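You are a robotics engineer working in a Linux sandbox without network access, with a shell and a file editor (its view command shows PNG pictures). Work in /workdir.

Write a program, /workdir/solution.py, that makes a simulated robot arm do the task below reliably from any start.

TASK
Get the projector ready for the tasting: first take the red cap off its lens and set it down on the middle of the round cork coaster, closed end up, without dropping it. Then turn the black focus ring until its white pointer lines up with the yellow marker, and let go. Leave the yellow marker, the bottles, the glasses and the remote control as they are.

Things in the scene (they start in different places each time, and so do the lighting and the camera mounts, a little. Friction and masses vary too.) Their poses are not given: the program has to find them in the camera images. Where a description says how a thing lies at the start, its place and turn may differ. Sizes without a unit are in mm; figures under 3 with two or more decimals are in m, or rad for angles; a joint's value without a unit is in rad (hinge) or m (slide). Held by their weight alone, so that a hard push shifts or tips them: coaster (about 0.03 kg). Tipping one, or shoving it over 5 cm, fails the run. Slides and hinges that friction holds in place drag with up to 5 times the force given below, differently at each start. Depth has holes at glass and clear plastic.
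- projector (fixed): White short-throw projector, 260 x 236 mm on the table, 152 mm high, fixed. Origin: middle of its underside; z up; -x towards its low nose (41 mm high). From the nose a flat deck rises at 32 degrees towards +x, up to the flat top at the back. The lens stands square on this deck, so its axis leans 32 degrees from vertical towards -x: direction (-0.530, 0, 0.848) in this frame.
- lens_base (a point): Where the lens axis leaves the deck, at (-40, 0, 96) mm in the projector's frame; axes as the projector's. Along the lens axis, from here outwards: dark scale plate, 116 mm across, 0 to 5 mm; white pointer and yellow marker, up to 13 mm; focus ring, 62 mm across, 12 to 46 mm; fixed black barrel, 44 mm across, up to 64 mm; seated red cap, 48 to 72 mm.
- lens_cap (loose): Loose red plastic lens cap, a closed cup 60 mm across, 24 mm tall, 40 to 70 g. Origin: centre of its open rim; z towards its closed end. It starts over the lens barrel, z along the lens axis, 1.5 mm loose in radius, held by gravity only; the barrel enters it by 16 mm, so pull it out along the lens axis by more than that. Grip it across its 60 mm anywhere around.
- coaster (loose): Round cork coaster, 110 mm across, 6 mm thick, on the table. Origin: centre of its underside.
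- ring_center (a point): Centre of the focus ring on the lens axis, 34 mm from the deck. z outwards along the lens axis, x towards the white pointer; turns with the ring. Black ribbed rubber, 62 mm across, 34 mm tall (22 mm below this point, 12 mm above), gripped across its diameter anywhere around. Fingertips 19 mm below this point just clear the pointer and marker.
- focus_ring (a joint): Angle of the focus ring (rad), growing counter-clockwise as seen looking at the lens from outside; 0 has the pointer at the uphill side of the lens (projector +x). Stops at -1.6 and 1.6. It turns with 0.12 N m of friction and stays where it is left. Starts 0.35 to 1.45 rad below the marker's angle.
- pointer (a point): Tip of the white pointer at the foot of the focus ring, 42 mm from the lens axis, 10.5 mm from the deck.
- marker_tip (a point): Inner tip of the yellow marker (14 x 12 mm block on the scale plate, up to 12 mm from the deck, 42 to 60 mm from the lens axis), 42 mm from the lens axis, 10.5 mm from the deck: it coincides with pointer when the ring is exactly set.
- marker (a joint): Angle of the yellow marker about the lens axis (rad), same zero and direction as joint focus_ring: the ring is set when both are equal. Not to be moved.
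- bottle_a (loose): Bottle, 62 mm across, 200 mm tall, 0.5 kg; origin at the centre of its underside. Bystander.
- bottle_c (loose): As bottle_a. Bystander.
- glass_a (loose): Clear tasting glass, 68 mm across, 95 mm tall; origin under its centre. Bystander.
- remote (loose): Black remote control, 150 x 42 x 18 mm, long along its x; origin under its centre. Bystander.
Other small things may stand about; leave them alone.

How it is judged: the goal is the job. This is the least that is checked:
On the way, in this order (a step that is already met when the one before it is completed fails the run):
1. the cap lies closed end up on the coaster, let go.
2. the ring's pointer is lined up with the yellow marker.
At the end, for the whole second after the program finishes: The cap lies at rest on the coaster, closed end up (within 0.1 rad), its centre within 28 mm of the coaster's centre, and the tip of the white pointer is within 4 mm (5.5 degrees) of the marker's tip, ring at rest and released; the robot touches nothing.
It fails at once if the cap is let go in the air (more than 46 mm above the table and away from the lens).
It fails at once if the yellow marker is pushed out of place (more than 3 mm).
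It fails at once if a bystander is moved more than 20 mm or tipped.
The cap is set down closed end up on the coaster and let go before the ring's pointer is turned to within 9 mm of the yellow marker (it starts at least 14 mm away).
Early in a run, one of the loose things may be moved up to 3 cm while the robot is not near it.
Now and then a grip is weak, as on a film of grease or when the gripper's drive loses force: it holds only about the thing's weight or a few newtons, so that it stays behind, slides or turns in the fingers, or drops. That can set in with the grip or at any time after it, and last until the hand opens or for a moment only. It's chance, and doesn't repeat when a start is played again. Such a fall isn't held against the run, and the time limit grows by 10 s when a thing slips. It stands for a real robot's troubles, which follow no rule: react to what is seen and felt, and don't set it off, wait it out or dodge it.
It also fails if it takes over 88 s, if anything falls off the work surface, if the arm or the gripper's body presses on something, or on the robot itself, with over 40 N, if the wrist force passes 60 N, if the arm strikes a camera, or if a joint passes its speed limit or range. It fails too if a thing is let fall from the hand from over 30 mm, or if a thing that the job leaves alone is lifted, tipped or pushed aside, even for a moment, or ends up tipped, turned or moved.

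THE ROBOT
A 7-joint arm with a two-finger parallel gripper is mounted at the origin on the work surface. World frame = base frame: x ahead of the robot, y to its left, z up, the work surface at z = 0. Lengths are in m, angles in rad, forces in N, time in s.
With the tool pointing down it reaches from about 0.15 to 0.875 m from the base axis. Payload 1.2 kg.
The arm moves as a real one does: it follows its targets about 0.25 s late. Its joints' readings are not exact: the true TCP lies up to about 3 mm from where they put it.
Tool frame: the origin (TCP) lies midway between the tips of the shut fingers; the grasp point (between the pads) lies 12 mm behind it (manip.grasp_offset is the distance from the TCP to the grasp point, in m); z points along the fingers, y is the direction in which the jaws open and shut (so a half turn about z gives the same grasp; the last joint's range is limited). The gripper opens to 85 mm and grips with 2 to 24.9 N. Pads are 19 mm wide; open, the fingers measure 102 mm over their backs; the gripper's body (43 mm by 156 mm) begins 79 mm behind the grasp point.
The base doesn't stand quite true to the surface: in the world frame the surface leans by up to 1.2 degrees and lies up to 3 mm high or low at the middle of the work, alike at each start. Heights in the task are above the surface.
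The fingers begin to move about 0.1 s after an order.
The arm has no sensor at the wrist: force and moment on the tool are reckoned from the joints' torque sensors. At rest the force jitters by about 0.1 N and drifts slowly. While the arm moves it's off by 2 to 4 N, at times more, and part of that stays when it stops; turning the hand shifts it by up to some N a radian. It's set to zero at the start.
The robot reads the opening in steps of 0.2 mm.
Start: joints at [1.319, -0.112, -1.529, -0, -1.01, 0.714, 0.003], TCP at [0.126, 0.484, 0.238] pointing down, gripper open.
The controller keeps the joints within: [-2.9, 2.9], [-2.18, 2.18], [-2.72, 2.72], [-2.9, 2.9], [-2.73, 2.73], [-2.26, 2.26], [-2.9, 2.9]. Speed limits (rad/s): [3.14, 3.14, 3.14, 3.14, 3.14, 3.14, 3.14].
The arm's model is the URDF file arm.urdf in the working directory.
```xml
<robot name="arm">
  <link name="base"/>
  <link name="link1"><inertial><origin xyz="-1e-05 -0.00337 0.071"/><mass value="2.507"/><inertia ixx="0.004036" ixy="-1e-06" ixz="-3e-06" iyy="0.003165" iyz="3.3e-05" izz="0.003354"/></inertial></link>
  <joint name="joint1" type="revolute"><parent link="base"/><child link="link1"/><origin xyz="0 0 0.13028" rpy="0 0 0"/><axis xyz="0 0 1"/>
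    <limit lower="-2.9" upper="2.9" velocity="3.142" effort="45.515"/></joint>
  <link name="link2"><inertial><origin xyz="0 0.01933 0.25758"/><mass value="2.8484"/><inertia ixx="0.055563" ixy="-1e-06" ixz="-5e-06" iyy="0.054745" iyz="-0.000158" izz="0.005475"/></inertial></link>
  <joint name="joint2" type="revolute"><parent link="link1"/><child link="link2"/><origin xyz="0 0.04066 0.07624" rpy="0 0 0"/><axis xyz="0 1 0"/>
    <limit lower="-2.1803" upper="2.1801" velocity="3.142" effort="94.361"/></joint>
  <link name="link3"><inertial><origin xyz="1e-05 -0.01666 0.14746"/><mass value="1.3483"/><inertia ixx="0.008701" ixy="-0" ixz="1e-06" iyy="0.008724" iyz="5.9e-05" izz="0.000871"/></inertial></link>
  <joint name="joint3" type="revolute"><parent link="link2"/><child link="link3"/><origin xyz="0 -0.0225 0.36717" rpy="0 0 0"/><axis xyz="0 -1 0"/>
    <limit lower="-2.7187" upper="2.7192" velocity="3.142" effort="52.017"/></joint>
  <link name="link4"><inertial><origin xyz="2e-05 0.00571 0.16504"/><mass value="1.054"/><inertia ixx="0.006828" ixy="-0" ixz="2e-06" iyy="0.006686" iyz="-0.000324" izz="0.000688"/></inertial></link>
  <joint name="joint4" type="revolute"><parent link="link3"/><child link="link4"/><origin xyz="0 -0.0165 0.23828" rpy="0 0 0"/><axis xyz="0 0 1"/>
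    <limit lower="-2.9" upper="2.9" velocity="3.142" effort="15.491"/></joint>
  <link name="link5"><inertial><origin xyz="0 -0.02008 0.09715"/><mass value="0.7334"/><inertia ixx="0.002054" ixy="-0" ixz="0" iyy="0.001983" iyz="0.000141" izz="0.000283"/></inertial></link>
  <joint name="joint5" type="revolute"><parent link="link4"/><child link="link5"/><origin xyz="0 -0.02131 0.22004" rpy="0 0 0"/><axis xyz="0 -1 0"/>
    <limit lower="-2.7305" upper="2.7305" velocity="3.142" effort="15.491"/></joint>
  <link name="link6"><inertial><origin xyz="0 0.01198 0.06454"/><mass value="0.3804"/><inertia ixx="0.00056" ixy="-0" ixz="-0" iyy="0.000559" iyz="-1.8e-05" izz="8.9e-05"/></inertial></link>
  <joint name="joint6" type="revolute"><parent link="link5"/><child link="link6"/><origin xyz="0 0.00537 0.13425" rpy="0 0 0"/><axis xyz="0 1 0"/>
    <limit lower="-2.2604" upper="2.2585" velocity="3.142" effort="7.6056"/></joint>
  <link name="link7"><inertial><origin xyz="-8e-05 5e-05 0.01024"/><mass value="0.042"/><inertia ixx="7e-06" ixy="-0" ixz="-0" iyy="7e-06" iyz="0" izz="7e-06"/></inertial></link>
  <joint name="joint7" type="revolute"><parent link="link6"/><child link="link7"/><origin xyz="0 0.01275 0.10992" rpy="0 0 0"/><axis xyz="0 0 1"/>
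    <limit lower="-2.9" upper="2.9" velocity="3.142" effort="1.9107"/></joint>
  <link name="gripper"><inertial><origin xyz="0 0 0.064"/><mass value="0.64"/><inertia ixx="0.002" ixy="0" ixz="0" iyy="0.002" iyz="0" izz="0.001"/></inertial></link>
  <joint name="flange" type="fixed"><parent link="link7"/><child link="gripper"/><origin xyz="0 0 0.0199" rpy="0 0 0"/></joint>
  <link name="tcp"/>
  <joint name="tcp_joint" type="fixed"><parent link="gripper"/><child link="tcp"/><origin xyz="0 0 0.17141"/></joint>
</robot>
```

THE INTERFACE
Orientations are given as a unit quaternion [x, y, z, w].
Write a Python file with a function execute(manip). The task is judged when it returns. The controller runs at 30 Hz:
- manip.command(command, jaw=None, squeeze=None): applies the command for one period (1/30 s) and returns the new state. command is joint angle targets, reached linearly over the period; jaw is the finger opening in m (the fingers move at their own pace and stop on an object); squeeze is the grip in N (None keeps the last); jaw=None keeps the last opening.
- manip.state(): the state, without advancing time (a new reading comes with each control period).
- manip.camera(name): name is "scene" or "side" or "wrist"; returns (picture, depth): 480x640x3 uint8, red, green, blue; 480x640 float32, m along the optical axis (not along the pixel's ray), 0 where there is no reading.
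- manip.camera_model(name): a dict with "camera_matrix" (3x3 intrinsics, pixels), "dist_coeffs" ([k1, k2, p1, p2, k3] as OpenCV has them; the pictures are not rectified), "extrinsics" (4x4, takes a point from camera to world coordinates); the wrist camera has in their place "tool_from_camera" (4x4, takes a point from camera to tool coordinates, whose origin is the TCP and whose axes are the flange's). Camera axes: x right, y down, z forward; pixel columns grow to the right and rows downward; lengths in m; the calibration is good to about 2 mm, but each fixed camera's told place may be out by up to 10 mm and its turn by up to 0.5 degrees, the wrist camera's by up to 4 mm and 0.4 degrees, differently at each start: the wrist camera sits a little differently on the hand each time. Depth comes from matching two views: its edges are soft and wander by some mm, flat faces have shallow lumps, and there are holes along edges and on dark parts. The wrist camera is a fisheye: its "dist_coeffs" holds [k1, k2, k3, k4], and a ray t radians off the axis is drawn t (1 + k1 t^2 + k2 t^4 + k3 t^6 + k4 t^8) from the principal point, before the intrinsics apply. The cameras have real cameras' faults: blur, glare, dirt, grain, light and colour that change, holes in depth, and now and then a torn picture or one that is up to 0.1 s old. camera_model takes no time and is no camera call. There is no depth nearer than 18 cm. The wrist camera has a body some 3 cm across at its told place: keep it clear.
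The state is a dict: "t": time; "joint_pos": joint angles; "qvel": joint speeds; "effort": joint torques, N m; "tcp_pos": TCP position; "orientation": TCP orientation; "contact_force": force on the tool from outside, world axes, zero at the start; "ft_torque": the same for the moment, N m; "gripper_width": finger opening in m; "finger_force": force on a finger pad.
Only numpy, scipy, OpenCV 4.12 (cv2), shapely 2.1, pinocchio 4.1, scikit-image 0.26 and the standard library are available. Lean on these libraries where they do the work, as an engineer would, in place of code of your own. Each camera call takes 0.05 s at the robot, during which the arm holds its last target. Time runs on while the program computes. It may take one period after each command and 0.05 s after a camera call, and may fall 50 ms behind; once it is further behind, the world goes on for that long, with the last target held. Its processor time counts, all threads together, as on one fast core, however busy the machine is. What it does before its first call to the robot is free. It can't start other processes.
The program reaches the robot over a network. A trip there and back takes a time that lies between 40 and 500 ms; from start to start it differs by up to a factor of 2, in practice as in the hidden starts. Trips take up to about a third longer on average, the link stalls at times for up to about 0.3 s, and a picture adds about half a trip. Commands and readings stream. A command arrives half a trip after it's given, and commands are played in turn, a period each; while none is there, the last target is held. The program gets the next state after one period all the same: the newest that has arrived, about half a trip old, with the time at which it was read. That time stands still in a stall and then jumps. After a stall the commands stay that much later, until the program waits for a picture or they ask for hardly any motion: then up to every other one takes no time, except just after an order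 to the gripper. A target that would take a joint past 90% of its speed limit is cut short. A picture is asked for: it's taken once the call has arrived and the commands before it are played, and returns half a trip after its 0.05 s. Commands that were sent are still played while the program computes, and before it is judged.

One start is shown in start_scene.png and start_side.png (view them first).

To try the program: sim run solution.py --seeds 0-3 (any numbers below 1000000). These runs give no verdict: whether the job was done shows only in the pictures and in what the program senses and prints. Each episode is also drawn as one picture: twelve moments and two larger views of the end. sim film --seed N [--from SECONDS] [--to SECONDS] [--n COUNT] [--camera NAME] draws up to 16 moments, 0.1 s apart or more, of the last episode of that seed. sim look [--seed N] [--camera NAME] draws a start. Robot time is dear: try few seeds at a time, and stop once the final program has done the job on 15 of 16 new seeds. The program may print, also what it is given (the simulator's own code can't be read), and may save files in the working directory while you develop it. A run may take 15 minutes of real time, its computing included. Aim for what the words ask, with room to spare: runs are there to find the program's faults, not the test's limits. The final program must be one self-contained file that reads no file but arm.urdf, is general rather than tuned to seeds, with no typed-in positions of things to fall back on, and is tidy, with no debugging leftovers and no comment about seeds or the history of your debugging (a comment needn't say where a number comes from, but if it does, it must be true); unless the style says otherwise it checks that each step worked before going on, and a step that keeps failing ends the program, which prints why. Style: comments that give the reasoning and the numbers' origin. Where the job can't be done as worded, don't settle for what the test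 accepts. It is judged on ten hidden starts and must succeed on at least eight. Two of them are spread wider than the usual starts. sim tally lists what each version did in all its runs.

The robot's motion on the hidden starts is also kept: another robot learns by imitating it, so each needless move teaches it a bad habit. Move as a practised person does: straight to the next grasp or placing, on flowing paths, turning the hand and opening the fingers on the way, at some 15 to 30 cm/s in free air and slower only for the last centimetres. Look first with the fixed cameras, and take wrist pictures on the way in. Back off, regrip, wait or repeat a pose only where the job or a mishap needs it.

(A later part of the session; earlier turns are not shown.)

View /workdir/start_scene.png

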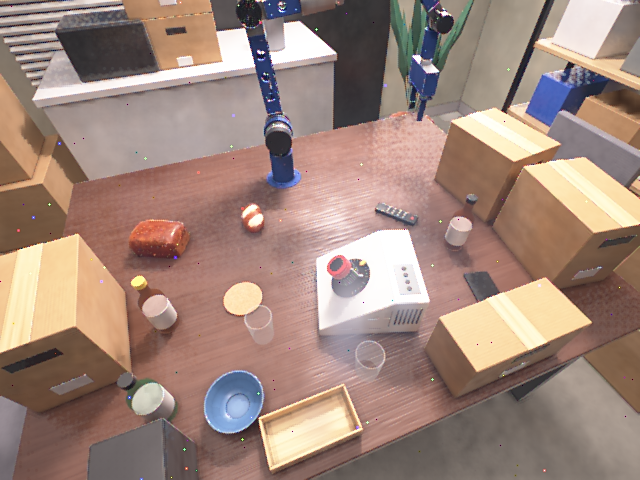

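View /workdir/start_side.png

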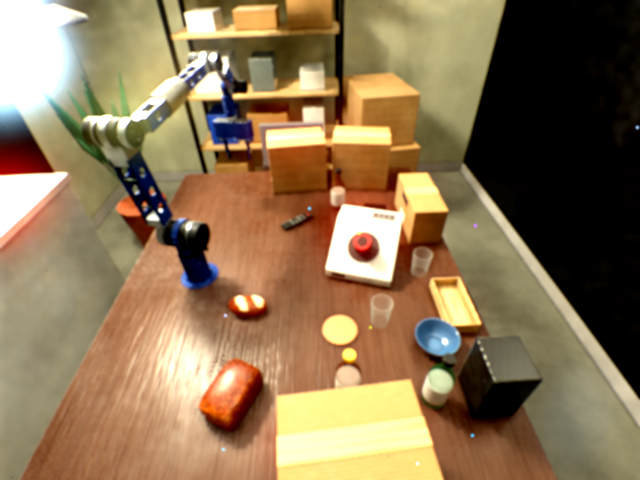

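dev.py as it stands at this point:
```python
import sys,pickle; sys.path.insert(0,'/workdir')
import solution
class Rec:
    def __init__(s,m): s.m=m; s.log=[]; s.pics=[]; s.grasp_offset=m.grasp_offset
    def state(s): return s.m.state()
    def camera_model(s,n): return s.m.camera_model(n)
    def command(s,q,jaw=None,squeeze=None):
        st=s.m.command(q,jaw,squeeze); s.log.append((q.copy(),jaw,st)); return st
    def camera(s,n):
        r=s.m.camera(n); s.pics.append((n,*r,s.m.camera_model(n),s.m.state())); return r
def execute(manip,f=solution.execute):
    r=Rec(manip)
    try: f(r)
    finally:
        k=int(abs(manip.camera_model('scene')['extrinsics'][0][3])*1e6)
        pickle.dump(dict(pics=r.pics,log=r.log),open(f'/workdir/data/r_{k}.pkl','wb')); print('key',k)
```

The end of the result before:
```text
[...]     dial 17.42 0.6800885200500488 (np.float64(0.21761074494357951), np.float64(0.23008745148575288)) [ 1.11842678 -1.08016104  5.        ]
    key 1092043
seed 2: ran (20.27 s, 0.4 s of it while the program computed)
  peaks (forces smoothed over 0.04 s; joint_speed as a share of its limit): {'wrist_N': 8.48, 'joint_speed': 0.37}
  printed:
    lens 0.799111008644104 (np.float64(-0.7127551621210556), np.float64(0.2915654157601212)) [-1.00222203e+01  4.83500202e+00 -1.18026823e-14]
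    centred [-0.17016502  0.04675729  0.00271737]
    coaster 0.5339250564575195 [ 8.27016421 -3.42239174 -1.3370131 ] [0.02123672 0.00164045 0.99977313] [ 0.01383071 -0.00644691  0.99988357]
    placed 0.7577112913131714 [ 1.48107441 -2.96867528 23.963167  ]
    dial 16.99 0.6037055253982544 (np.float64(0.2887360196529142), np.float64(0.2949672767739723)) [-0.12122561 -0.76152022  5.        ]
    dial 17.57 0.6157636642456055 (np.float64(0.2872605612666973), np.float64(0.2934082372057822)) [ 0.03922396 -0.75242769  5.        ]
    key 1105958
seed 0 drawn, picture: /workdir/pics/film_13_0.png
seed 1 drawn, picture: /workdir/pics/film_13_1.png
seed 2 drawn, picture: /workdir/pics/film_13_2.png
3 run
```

```bash
cd /workdir; cat > v3.py <<'E'
import pickle,sys,cv2,numpy as np,pinocchio as pin
from scipy.spatial.transform import Rotation as Rot
np.set_printoptions(precision=1,suppress=True,linewidth=200)
d=pickle.load(open(f'data/r_{sys.argv[1]}.pkl','rb')); t0,t1,k=float(sys.argv[2]),float(sys.argv[3]),int(sys.argv[4])
m=pin.buildModelFromUrdf('arm.urdf');D=m.createData();f=m.getFrameId('tcp'); last=None
for q,j,s in d['log'][::k]:
    pin.framesForwardKinematics(m,D,q); M=D.oMf[f]; R=Rot.from_quat(s['orientation']).as_matrix()
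    v=0 if last is None else np.linalg.norm(s['tcp_pos']-last['tcp_pos'])/max(s['t']-last['t'],1e-3); last=s
    if t0<s['t']<t1: print('%.2f'%s['t'],s['tcp_pos']*1e3,'v%.2f'%v,'e',(s['tcp_pos']-M.translation)@R*1e3,np.degrees(pin.log3(M.rotation.T@R)),'F',s['contact_force']@R,'%.2f'%(s['ft_torque']@R)[2],'j%.0f %.1f %.1f'%(j*1e3,s['gripper_width']*1e3,s['finger_force']))
print([(p[0],round(p[4]['t'],2)) for p in d['pics']])
E
cat > v4.py <<'E'
import pickle,sys,cv2,numpy as np
rows=[]
for k in sys.argv[1:]:
    d=pickle.load(open(f'data/r_{k}.pkl','rb')); P=[cv2.putText(cv2.resize(p[1][...,::-1],(480,360),interpolation=cv2.INTER_AREA),'%s %.1f'%(k,p[4]['t']),(5,20),0,.6,(0,255,255),2) for p in d['pics'][2:]]
    P+=[P[0]*0]*(-len(P)%4); rows+=[np.hstack(P[i:i+4]) for i in range(0,len(P),4)]
cv2.imwrite('m.png',np.vstack(rows))
E
python3 v3.py 1088248 0 30 4; python3 v4.py 1088248 1092043 1105958
```

View /workdir/m.png

View /workdir/pics/film_13_1.png

```text
0.54 [123.8 481.4 233.8] v0.00 e [-0.1  0.   0.1] [-0. -0. -0.] F [0.8 0.2 0.1] 0.03 j85 84.6 0.0
0.68 [123.8 481.4 233.8] v0.00 e [-0.2  0.2  4.4] [0.  0.1 0. ] F [0.7 0.1 0.1] 0.04 j85 84.6 0.0
0.81 [123.8 481.3 233.8] v0.00 e [-5.6  9.8 20.7] [0.1 0.9 0.3] F [0.6 0.  0.1] 0.03 j85 84.6 0.0
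0.94 [123.5 479.5 234.4] v0.01 e [-18.4  36.2  33.7] [0.3 2.8 0.7] F [0.1 0.2 1.1] 0.01 j85 84.6 0.0
1.07 [129.4 474.7 244.9] v0.10 e [-31.8  59.9  31.2] [0.5 4.  1.1] F [-0.6  1.8  1.7] -0.00 j85 84.6 0.0
1.21 [145.3 463.1 261.7] v0.19 e [-41.1  72.9  20.2] [0.6 4.3 1.3] F [-1.3  1.6  0.9] -0.03 j85 84.6 0.0
1.34 [166.5 443.  272.9] v0.23 e [-44.2  78.7  13. ] [0.6 4.7 1.5] F [-0.3  2.4 -0.5] 0.00 j85 84.6 0.0
1.47 [189.6 422.2 279.5] v0.25 e [-47.3  82.6   9.4] [0.5 5.  1.6] F [-1.3  1.9 -0. ] -0.04 j85 84.6 0.0
1.61 [217.  397.1 284. ] v0.26 e [-47.5  81.3   6.9] [0.5 5.  1.6] F [-1.5  2.1  0.5] -0.04 j85 84.6 0.0
1.74 [243.2 373.2 286.2] v0.27 e [-48.5  81.4   5.7] [0.5 5.  1.5] F [-1.7  1.3  0.3] -0.06 j85 84.6 0.0
1.87 [267.9 350.7 287. ] v0.27 e [-50.5  83.2   5.3] [0.5 5.2 1.5] F [-1.8  2.7 -0.1] -0.04 j85 84.6 0.0
2.00 [295.8 324.9 286.4] v0.28 e [-49.8  81.5   4.5] [0.7 5.4 1.4] F [-1.7  2.6  0.2] -0.06 j85 84.6 0.0
2.13 [321.9 300.8 285.1] v0.27 e [-49.9  82.    4.5] [0.6 5.5 1.6] F [-1.6  2.8  0.5] -0.03 j85 84.6 0.0
2.27 [348.  277.5 284.4] v0.26 e [-51.4  82.5   3.2] [0.7 5.4 1.6] F [-1.3  4.1 -1.6] -0.01 j85 84.6 0.0
2.40 [374.2 254.  280.6] v0.27 e [-52.   82.8   4. ] [0.6 5.5 1.5] F [-1.6  3.2 -0.8] -0.04 j85 84.6 0.0
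2.53 [399.7 230.5 274.7] v0.26 e [-51.8  83.9   6. ] [0.3 5.6 1.4] F [-1.5  3.5 -2.2] -0.04 j85 84.6 0.0
2.67 [428.3 206.3 270.2] v0.27 e [-51.5  82.    5. ] [0.3 5.5 1.4] F [-2.3  3.1 -1.7] -0.07 j85 84.6 0.0
2.81 [455.4 183.7 265.1] v0.27 e [-52.4  81.9   2.8] [0.3 5.5 1.4] F [-1.3  3.4 -2. ] -0.01 j85 84.6 0.0
2.93 [481.  162.8 259.4] v0.27 e [-54.1  83.2  -1.7] [0.3 5.6 1.4] F [-2.7  2.2 -2.2] -0.10 j85 84.6 0.0
3.08 [510.2 139.8 251.3] v0.27 e [-49.5  75.5 -11.6] [0.2 5.1 1.3] F [-2.3  1.9 -2.2] -0.08 j85 84.6 0.0
3.21 [537.9 119.  241. ] v0.27 e [-34.5  53.9 -25.4] [0.2 4.  1. ] F [-1.9  3.4 -3.2] -0.05 j85 84.6 0.0
3.34 [564.4  99.6 226.6] v0.27 e [-13.2  25.7 -27.4] [0.6 2.6 0.9] F [-1.5  3.1 -4.1] -0.06 j85 84.6 0.0
3.47 [577.6  94.  212.3] v0.16 e [ -2.7  11.9 -17.8] [0.3 1.5 0.5] F [-2.8  4.2 -4.4] -0.11 j85 84.6 0.0
3.60 [584.4  95.5 202.6] v0.09 e [ 0.3  5.  -8.6] [0.1 0.7 0.3] F [-1.8  3.8 -3.9] -0.04 j85 84.6 0.0
3.73 [587.5  97.1 198.4] v0.04 e [ 0.9  1.8 -4.1] [0.1 0.3 0.1] F [-1.5  3.4 -3.7] -0.03 j85 84.6 0.0
4.09 [589.4  99.6 195.8] v0.01 e [-0.1  0.1 -0.7] [ 0.  0. -0.] F [-1.5  3.6 -4.3] -0.02 j85 84.6 0.0
4.23 [589.4  99.9 195.6] v0.00 e [-0.5  0.  -4.3] [ 0.  0. -0.] F [-1.4  3.3 -4.5] -0.03 j85 84.6 0.0
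4.37 [589.7 100.  195.5] v0.00 e [ -1.4  -0.  -15. ] [ 0. -0. -0.] F [-1.1  3.5 -4.2] -0.02 j85 84.6 0.0
4.50 [591.2 100.9 194.9] v0.01 e [ -2.9  -1.4 -27.3] [ 0.3 -0.  -0.1] F [-1.2  3.4 -4.8] -0.02 j85 84.6 0.0
4.63 [591.5 104.2 188.6] v0.05 e [ -3.4  -1.5 -33.5] [ 0.3 -0.  -0.1] F [-1.8  3.1 -5.2] -0.05 j85 84.6 0.0
4.76 [590.9 109.1 178.4] v0.09 e [ -3.1  -0.5 -35.5] [ 0.2 -0.1 -0.1] F [-1.3  2.  -4.8] -0.04 j85 84.6 0.0
4.90 [590.6 115.3 166. ] v0.10 e [ -2.5  -0.  -31.1] [ 0.1 -0.1 -0. ] F [-1.6  2.5 -4.7] -0.04 j85 84.6 0.0
5.03 [590.5 121.3 154.4] v0.10 e [ -1.6   0.1 -20.6] [ 0.  -0.1 -0. ] F [-1.6  2.4 -5.1] -0.06 j85 84.6 0.0
5.16 [590.4 126.7 145.3] v0.08 e [ -1.4   0.4 -10. ] [-0.1 -0.  -0.1] F [-0.9  3.1 -5.4] -0.01 j85 84.6 0.0
5.30 [589.8 132.4 139.6] v0.06 e [-3.2  1.1 -2.1] [-0.2 -0.  -0.3] F [-1.2  2.  -4.7] -0.02 j85 84.6 0.0
5.43 [590.5 132.  137.6] v0.02 e [-1.9  0.3 -0.6] [-0.1 -0.  -0.2] F [-1.7  2.6 -4.8] -0.04 j40 84.6 0.0
5.57 [590.7 131.4 136.8] v0.01 e [-0.9  0.  -0.3] [-0.  -0.  -0.1] F [-1.9  2.6 -4.6] -0.07 j40 84.6 0.0
5.70 [590.8 131.1 136.4] v0.00 e [-0.5 -0.  -0.1] [ 0. -0. -0.] F [-2.   2.7 -4.4] -0.06 j40 78.5 0.0
5.83 [590.7 130.9 136.2] v0.00 e [-0.2  0.1 -0.1] [-0. -0. -0.] F [-2.2  2.8 -4.4] -0.08 j40 62.0 0.1
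5.97 [590.5 130.9 136.2] v0.00 e [-0.3  0.3 -0.1] [-0. -0. -0.] F [-2.3  2.5 -4.7] -0.08 j40 60.1 20.0
6.09 [590.5 130.9 136.2] v0.00 e [-0.2  0.3  1.7] [-0. -0. -0.] F [-2.3  2.4 -4.5] -0.09 j40 60.1 20.0
6.23 [590.5 130.9 136.2] v0.00 e [-0.2  0.3 12.3] [-0. -0. -0.] F [-2.3  2.5 -4.6] -0.08 j40 60.1 20.0
6.36 [590.5 130.9 136.2] v0.00 e [-0.2  0.3 30.5] [-0.1 -0.1 -0. ] F [-2.4  2.2 -4.3] -0.08 j40 60.1 20.0
6.49 [589.1 129.4 138.4] v0.02 e [-4.6 -1.4 49.9] [-0.3 -1.4  0.1] F [-4.5  0.7 -0.8] -0.08 j40 60.1 20.0
6.63 [588.8 120.9 150.8] v0.11 e [-26.7 -13.7  54.1] [-0.4 -3.8  0.4] F [-2.8  2.1 -0.8] -0.06 j40 60.1 20.0
6.77 [587.5 105.5 165.5] v0.16 e [-50.4 -28.5  47.9] [-0.2 -5.9  0.2] F [-1.6  2.2 -0.6] -0.06 j40 60.1 20.0
6.90 [579.3  84.  176.3] v0.19 e [-67.9 -37.5  37.3] [-0.  -7.2  0.1] F [-3.3  1.7 -2.5] -0.15 j40 60.1 20.0
7.03 [568.4  56.1 182.9] v0.23 e [-77.8 -44.5  23.6] [ 0.4 -7.6 -0.1] F [-1.3  0.9 -1.2] -0.05 j40 60.1 20.0
7.16 [552.7  28.4 182. ] v0.25 e [-83.8 -47.1  14.1] [ 0.4 -8.  -0.1] F [-2.7  1.1 -2.4] -0.11 j40 60.1 20.0
7.29 [534.9  -1.9 177.4] v0.27 e [-85.4 -47.8   4.6] [ 0.4 -8.1 -0.1] F [-1.3  1.4 -1.2] -0.05 j40 60.1 20.0
7.43 [515.5 -34.6 170.2] v0.27 e [-83.  -46.9  -5.1] [ 0.4 -7.9 -0. ] F [-1.1  0.7 -0.9] -0.05 j40 60.1 20.0
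7.57 [496.9 -65.8 161.6] v0.28 e [-81.  -46.3 -14.7] [ 0.5 -7.9  0.1] F [-2.8  1.  -0.9] -0.13 j40 60.1 20.0
7.69 [479.5 -92.9 152.1] v0.27 e [-81.2 -46.2 -25.2] [ 0.5 -8.1  0.2] F [-2.5  0.9 -0.6] -0.11 j40 60.1 20.0
7.83 [ 459.9 -123.1  139.3] v0.27 e [-69.9 -40.3 -37.4] [ 0.4 -7.4  0.2] F [-2.   1.1 -1.1] -0.09 j40 60.1 20.0
7.97 [ 441.7 -150.1  124.8] v0.27 e [-44.4 -26.7 -41.9] [ 0.4 -5.4  0.3] F [-1.   1.8 -0.6] -0.05 j40 60.1 20.0
8.09 [ 427.4 -171.   109.1] v0.24 e [-20.1 -13.9 -31.4] [ 0.3 -3.   0.4] F [-2.2  1.2 -0.4] -0.11 j40 60.1 20.0
8.23 [ 417.9 -183.4   92.7] v0.16 e [ -5.8  -5.5 -15.8] [ 0.2 -1.2  0.3] F [-0.1  2.3 -0.9] 0.01 j40 60.1 20.0
8.37 [ 414.7 -185.1   83.3] v0.08 e [-3.6 -2.6 -6.5] [ 0.1 -0.7  0.2] F [-0.1  1.9 -1. ] 0.03 j40 60.1 20.0
8.50 [ 413.1 -187.2   79.5] v0.04 e [-1.3 -1.1 -2.6] [ 0.1 -0.3  0.1] F [-1.   1.7 -0.8] -0.02 j40 60.1 20.0
8.85 [ 411.9 -188.5   77.1] v0.01 e [-0.  -0.1 -0.4] [ 0. -0.  0.] F [-0.8  1.9 -0.5] -0.01 j40 60.1 20.0
8.99 [ 411.9 -188.3   77. ] v0.00 e [-1.7  0.4 -3.8] [ 0. -0.  0.] F [-0.6  2.  -0.6] -0.01 j40 60.1 20.0
9.12 [ 412.  -188.4   76.8] v0.00 e [ -6.8   2.  -13.2] [ 0.  0. -0.] F [-0.6  2.3 -0.6] 0.01 j40 60.1 20.0
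9.26 [ 412.9 -189.    75.5] v0.01 e [-12.8   3.2 -23.3] [ 0.1  0.  -0.1] F [-0.6  2.8 -1.4] -0.00 j40 60.1 20.0
9.39 [ 413.8 -190.6   68.6] v0.05 e [-16.7   3.8 -28.4] [-0.   0.  -0.4] F [-1.3  2.6 -0.6] -0.02 j40 60.1 20.0
9.53 [ 414.9 -196.9   58.4] v0.09 e [-13.3   3.  -29.9] [ 0.   0.  -0.3] F [-0.9  1.7  0.2] -0.02 j40 60.1 20.0
9.66 [ 415.1 -204.9   47.2] v0.10 e [ -5.5   2.2 -26.6] [0.1 0.  0.1] F [-0.2  2.6 -0.2] 0.02 j40 60.1 20.0
9.79 [ 416.2 -208.8   37.7] v0.08 e [ -1.6   0.7 -22. ] [0.1 0.1 0.2] F [ 0.3  2.5 -0.5] 0.05 j40 60.1 20.0
9.93 [ 416.  -210.5   28.6] v0.07 e [  0.1   0.6 -16.9] [0.  0.  0.2] F [ 0.8  2.1 -1.9] 0.04 j40 60.1 20.0
10.05 [ 416.2 -210.6   22.1] v0.05 e [  0.2   0.3 -12. ] [0.  0.  0.1] F [ 0.2  3.  -1. ] 0.04 j40 60.1 20.0
10.19 [ 416.3 -210.5   16.4] v0.04 e [ 0.2  0.1 -6.5] [0.  0.  0.1] F [-0.4  1.9 -1.2] 0.01 j40 60.1 20.0
10.32 [ 416.2 -210.5   12.8] v0.03 e [ 0.2  0.1 -2.9] [0. 0. 0.] F [ 0.1  1.9 -1.2] 0.03 j40 60.1 20.0
10.46 [ 416.2 -210.4   12. ] v0.01 e [ 0.1  0.1 -2.1] [-0.1 -0.   0. ] F [-0.1  1.7 -4.4] 0.02 j40 60.1 20.0
10.59 [ 416.2 -210.4   11.9] v0.00 e [ 0.1  0.  -2. ] [-0.1 -0.   0. ] F [-0.6  2.5 -7.1] 0.02 j85 60.1 20.0
10.72 [ 416.6 -210.7   11.3] v0.01 e [ 0.4 -0.5 -1.4] [0.1 0.  0.1] F [-0.   2.4 -2.2] 0.03 j85 62.2 0.0
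10.85 [ 416.3 -210.6    9.5] v0.01 e [ 0.3 -0.2  0.4] [0.1 0.  0. ] F [-0.4  2.4 -1.8] 0.02 j85 76.2 0.0
11.22 [ 415.5 -210.1    9.2] v0.00 e [-0.1  0.6  2.5] [-0.1 -0.   0. ] F [-0.3  2.2 -0.8] 0.02 j85 84.6 0.0
11.36 [ 415.6 -210.1    9.2] v0.00 e [-0.1  0.6 13.2] [-0.1 -0.  -0. ] F [-0.3  2.3 -0.8] 0.01 j85 84.6 0.0
11.49 [ 415.6 -210.2    9.2] v0.00 e [-0.1  0.5 32.2] [ 0.1  0.3 -0.4] F [-0.3  2.3 -0.6] 0.01 j85 84.6 0.0
11.62 [ 412.5 -208.5   14.5] v0.05 e [ 8.3  8.2 50.7] [ 0.1  1.5 -2.3] F [-0.6  2.6  1.4] 0.01 j85 84.6 0.0
11.76 [ 416.2 -209.2   30.1] v0.12 e [33.1 17.1 56.1] [ 1.4  4.  -5.5] F [0.4 2.7 1.7] 0.05 j85 84.6 0.0
11.88 [ 420.7 -205.    49.6] v0.16 e [58.  25.8 53.3] [ 2.2  5.8 -7.8] F [1.  1.7 1.9] 0.04 j85 84.6 0.0
12.03 [ 431.8 -189.6   73.1] v0.21 e [73.9 26.7 42.6] [ 2.8  6.6 -8.8] F [2.3 2.2 1.8] 0.12 j85 84.6 0.0
12.16 [ 445.5 -167.6   92.5] v0.24 e [83.7 24.  33.3] [ 3.2  6.9 -9.2] F [1.  1.6 0.7] 0.06 j85 84.6 0.0
12.29 [ 459.9 -143.6  109. ] v0.24 e [91.5 19.7 25.2] [ 3.2  7.3 -9.4] F [0.8 1.9 0.1] 0.04 j85 84.6 0.0
12.43 [ 476.1 -115.5  123.6] v0.27 e [94.9 13.8 17.1] [ 3.3  7.3 -9.4] F [1.6 0.3 0.2] 0.08 j85 84.6 0.0
12.56 [492.5 -86.5 136.5] v0.27 e [97.   7.8  9. ] [ 3.4  7.3 -9.4] F [ 0.8  0.4 -0.6] 0.06 j85 84.6 0.0
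12.68 [507.8 -58.6 147.3] v0.27 e [100.2   2.6   0.9] [ 3.4  7.4 -9.7] F [ 1.7 -0.5 -1.5] 0.07 j85 84.6 0.0
12.82 [524.2 -28.4 157.5] v0.27 e [99.9 -3.1 -9.1] [ 3.4  7.4 -9.9] F [ 0.5 -1.3 -2. ] 0.01 j85 84.6 0.0
12.95 [540.8   2.2 166.1] v0.27 e [ 95.4  -8.9 -21.9] [ 3.3  7.2 -9.7] F [ 1.3 -2.2 -3.1] 0.04 j85 84.6 0.0
13.09 [558.   35.4 172.9] v0.27 e [ 73.3 -11.9 -36.4] [ 2.8  5.9 -8. ] F [-0.1 -1.8 -3.1] -0.03 j85 84.6 0.0
13.22 [573.   66.2 175.2] v0.26 e [ 40.6  -9.8 -42.9] [ 2.   3.8 -5.3] F [ 0.2 -2.8 -4.1] -0.02 j85 84.6 0.0
13.36 [584.4  93.3 173. ] v0.22 e [ 14.8  -4.8 -42.5] [ 1.3  2.  -2.8] F [-0.4 -2.  -5. ] -0.00 j85 84.6 0.0
13.49 [589.6 109.9 164.5] v0.14 e [  3.3  -1.8 -40.4] [ 0.8  0.8 -1.7] F [-1.2 -1.1 -4.8] -0.06 j85 84.6 0.0
13.62 [590.5 119.6 152.7] v0.12 e [  0.9  -0.7 -38.5] [ 0.4  0.4 -0.8] F [-1.6 -2.8 -5.1] -0.11 j85 84.6 0.0
13.76 [590.9 128.  139.6] v0.11 e [  0.3  -0.6 -32.7] [ 0.2  0.1 -0.3] F [-2.3 -3.4 -4.6] -0.15 j85 84.6 0.0
13.89 [591.  135.2 128. ] v0.10 e [  0.2  -0.5 -21.8] [ 0.1  0.1 -0.1] F [-3.  -1.3 -5. ] -0.17 j85 84.6 0.0
14.02 [590.9 140.8 119. ] v0.09 e [  0.3  -0.3 -11.2] [0. 0. 0.] F [-2.3 -1.8 -4.6] -0.12 j85 84.6 0.0
14.16 [590.9 144.6 113.2] v0.05 e [ 0.2 -0.2 -4.3] [-0.  0.  0.] F [-2.2 -1.7 -4.9] -0.11 j85 84.6 0.0
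14.29 [591.1 146.  111.1] v0.02 e [ 0.  -0.2 -1.7] [ 0. -0.  0.] F [-2.  -1.6 -5.1] -0.12 j85 84.6 0.0
14.43 [591.1 146.6 110.3] v0.01 e [-0.1 -0.2 -0.8] [ 0. -0.  0.] F [-1.8 -1.8 -5.4] -0.11 j40 84.6 0.0
14.56 [591.1 146.8 110. ] v0.00 e [-0.1 -0.1 -0.4] [ 0. -0.  0.] F [-1.7 -1.9 -5.5] -0.11 j40 81.8 0.0
14.68 [591.  147.  109.9] v0.00 e [-0.   0.  -0.2] [-0. -0.  0.] F [-2.1 -3.1 -5. ] -0.10 j40 67.3 2.5
14.82 [588.6 148.5 110.5] v0.02 e [0.5 2.9 0. ] [-0.5  0.2  0.2] F [-1.5 -0.8 -6.8] -0.03 j40 61.7 24.9
14.96 [588.6 148.5 110.5] v0.00 e [0.5 2.9 0. ] [-0.5  0.2  0.8] F [-1.5 -0.7 -6.8] 0.05 j40 61.7 24.9
15.08 [588.6 148.5 110.5] v0.00 e [0.5 2.6 0. ] [-0.5  0.1  6.1] F [-1.6 -0.6 -6.9] 0.15 j40 61.7 24.9
15.22 [588.6 148.5 110.5] v0.00 e [0.5 2.3 0. ] [-0.5  0.1 14.5] F [-1.3 -0.1 -7.9] 0.25 j40 61.7 24.9
15.35 [588.7 148.4 110.4] v0.00 e [0.4 1.8 0.1] [-0.4  0.  20.5] F [-1.1  0.1 -7.7] 0.26 j40 61.7 24.9
15.49 [588.9 148.3 110.4] v0.00 e [0.2 1.2 0. ] [-0.4 -0.  23. ] F [-1.2  1.8 -7.9] 0.33 j40 61.7 24.9
15.62 [589.2 148.1 110.3] v0.00 e [0.2 0.6 0.1] [-0.3 -0.1 24.1] F [-2.7  0.7 -7.5] 0.28 j40 61.7 24.8
15.76 [589.5 148.  110.2] v0.00 e [ 0.3 -0.1  0.1] [-0.2 -0.2 24.6] F [-3.7  1.3 -6.7] 0.27 j40 61.7 24.8
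15.88 [589.9 147.9 110.1] v0.00 e [ 0.6 -0.7  0. ] [-0.1 -0.2 25.3] F [-4.1  3.1 -7. ] 0.32 j40 61.7 24.8
16.02 [590.3 147.9 110.1] v0.00 e [ 1.  -1.2  0. ] [-0.  -0.2 24.5] F [-4.3  2.3 -7.5] 0.34 j40 61.7 24.8
16.15 [590.6 147.9 110.1] v0.00 e [ 1.3 -1.5  0.1] [ 0.  -0.1 21. ] F [-4.4  2.8 -7.1] 0.35 j40 61.7 24.8
16.28 [590.9 147.9 110.1] v0.00 e [ 1.6 -1.6  0.1] [ 0.1 -0.1 12.7] F [-5.4  2.8 -7.7] 0.30 j40 61.7 24.7
16.40 [591.2 148.  110.2] v0.00 e [ 1.8 -1.7  0. ] [ 0.1 -0.   6.7] F [-4.9  3.6 -7.5] 0.30 j40 61.7 24.7
16.56 [591.3 148.  110.2] v0.00 e [ 2.  -1.7  0. ] [0.1 0.  2.5] F [-4.5  2.1 -6.8] 0.28 j40 61.7 24.7
16.69 [591.4 148.  110.2] v0.00 e [ 2.  -1.7  0.1] [0.2 0.1 1. ] F [-4.8  2.1 -6.3] 0.26 j40 61.7 24.7
16.82 [591.4 148.  110.2] v0.00 e [ 2.1 -1.7  0.1] [0.3 0.2 0.4] F [-4.   1.6 -5.6] 0.28 j40 61.7 24.7
17.18 [591.4 148.  110.2] v0.00 e [ 2.1 -1.7  0.1] [0.3 0.3 0.1] F [-2.3  0.6 -4.1] 0.28 j40 61.7 24.7
17.32 [591.4 148.  110.2] v0.00 e [ 2.1 -0.9  0. ] [0.3 0.3 1.1] F [-2.1  0.4 -3.9] 0.29 j40 61.7 24.7
17.45 [591.4 148.  110.3] v0.00 e [ 2.1 -0.1  0. ] [0.3 0.3 2. ] F [-2.   0.7 -4.1] 0.29 j40 61.7 24.7
17.57 [591.5 148.  110.2] v0.00 e [ 2.1 -0.   0. ] [0.3 0.3 1.5] F [-1.6  1.1 -3.6] 0.33 j40 61.7 24.7
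17.72 [591.5 148.  110.3] v0.00 e [2.1 0.  0. ] [0.3 0.3 0.8] F [-2.   1.3 -3.2] 0.30 j40 61.7 24.7
17.85 [591.5 148.1 110.3] v0.00 e [ 2.1 -0.   0. ] [0.3 0.3 0.4] F [-2.2  1.3 -3. ] 0.28 j40 61.7 24.7
18.21 [591.5 148.1 110.3] v0.00 e [ 2.1 -0.   0. ] [0.3 0.3 0.2] F [-2.1  1.1 -3.2] 0.29 j85 61.7 24.7
18.34 [591.4 148.2 110.1] v0.00 e [2.  0.1 0.3] [ 0.3  0.3 -0.4] F [-1.6  4.7 -4.2] -0.08 j85 62.7 1.5
18.48 [585.1 147.3 109.9] v0.05 e [-0.7  5.8 -0. ] [-0.4 -0.4 -0.1] F [-3.1  5.1 -4.3] -0.10 j85 76.9 0.0
18.82 [585.5 152.2 110.1] v0.01 e [-4.1  3.1  4.1] [-0.5 -0.4 -0.2] F [-3.   6.5 -3.8] -0.06 j85 84.6 0.0
18.96 [585.9 153.1 110.7] v0.01 e [-5.1  2.  14.8] [-0.5 -0.4 -0.3] F [-2.1  6.4 -4. ] -0.02 j85 84.6 0.0
19.10 [586.5 152.7 111.9] v0.01 e [-5.6  0.9 31.4] [-0.5 -0.4 -0.3] F [-3.   5.9 -3. ] -0.04 j85 84.6 0.0
19.23 [588.2 148.1 115.9] v0.05 e [-3.7  0.1 44.2] [-0.4 -0.4 -0.1] F [-4.2  5.  -1.3] -0.14 j85 84.6 0.0
19.36 [589.4 139.4 127.2] v0.11 e [-2.5 -0.3 47.4] [-0.2 -0.2 -0. ] F [-3.4  7.6 -1. ] -0.05 j85 84.6 0.0
19.50 [590.4 128.3 143. ] v0.14 e [-1.4 -0.7 37.6] [-0.1 -0.1  0. ] F [-3.9  5.1 -1.4] -0.12 j85 84.6 0.0
19.63 [591.  118.  157.5] v0.13 e [-0.2 -0.6 21.1] [ 0. -0.  0.] F [-4.9  4.3 -1.9] -0.17 j85 84.6 0.0
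19.77 [591.6 108.1 167.7] v0.11 e [2.8 0.5 7.2] [0.2 0.1 0.3] F [-4.9  5.  -2.7] -0.15 j85 84.6 0.0
19.89 [590.8 106.2 172. ] v0.04 e [1.8 0.8 2.5] [0.1 0.1 0.2] F [-3.8  5.5 -2.2] -0.10 j85 84.6 0.0
[('scene', 0.16), ('side', 0.37), ('wrist', 4.03), ('wrist', 8.79), ('wrist', 11.09), ('wrist', 17.12), ('wrist', 18.11), ('wrist', 18.7)]
```

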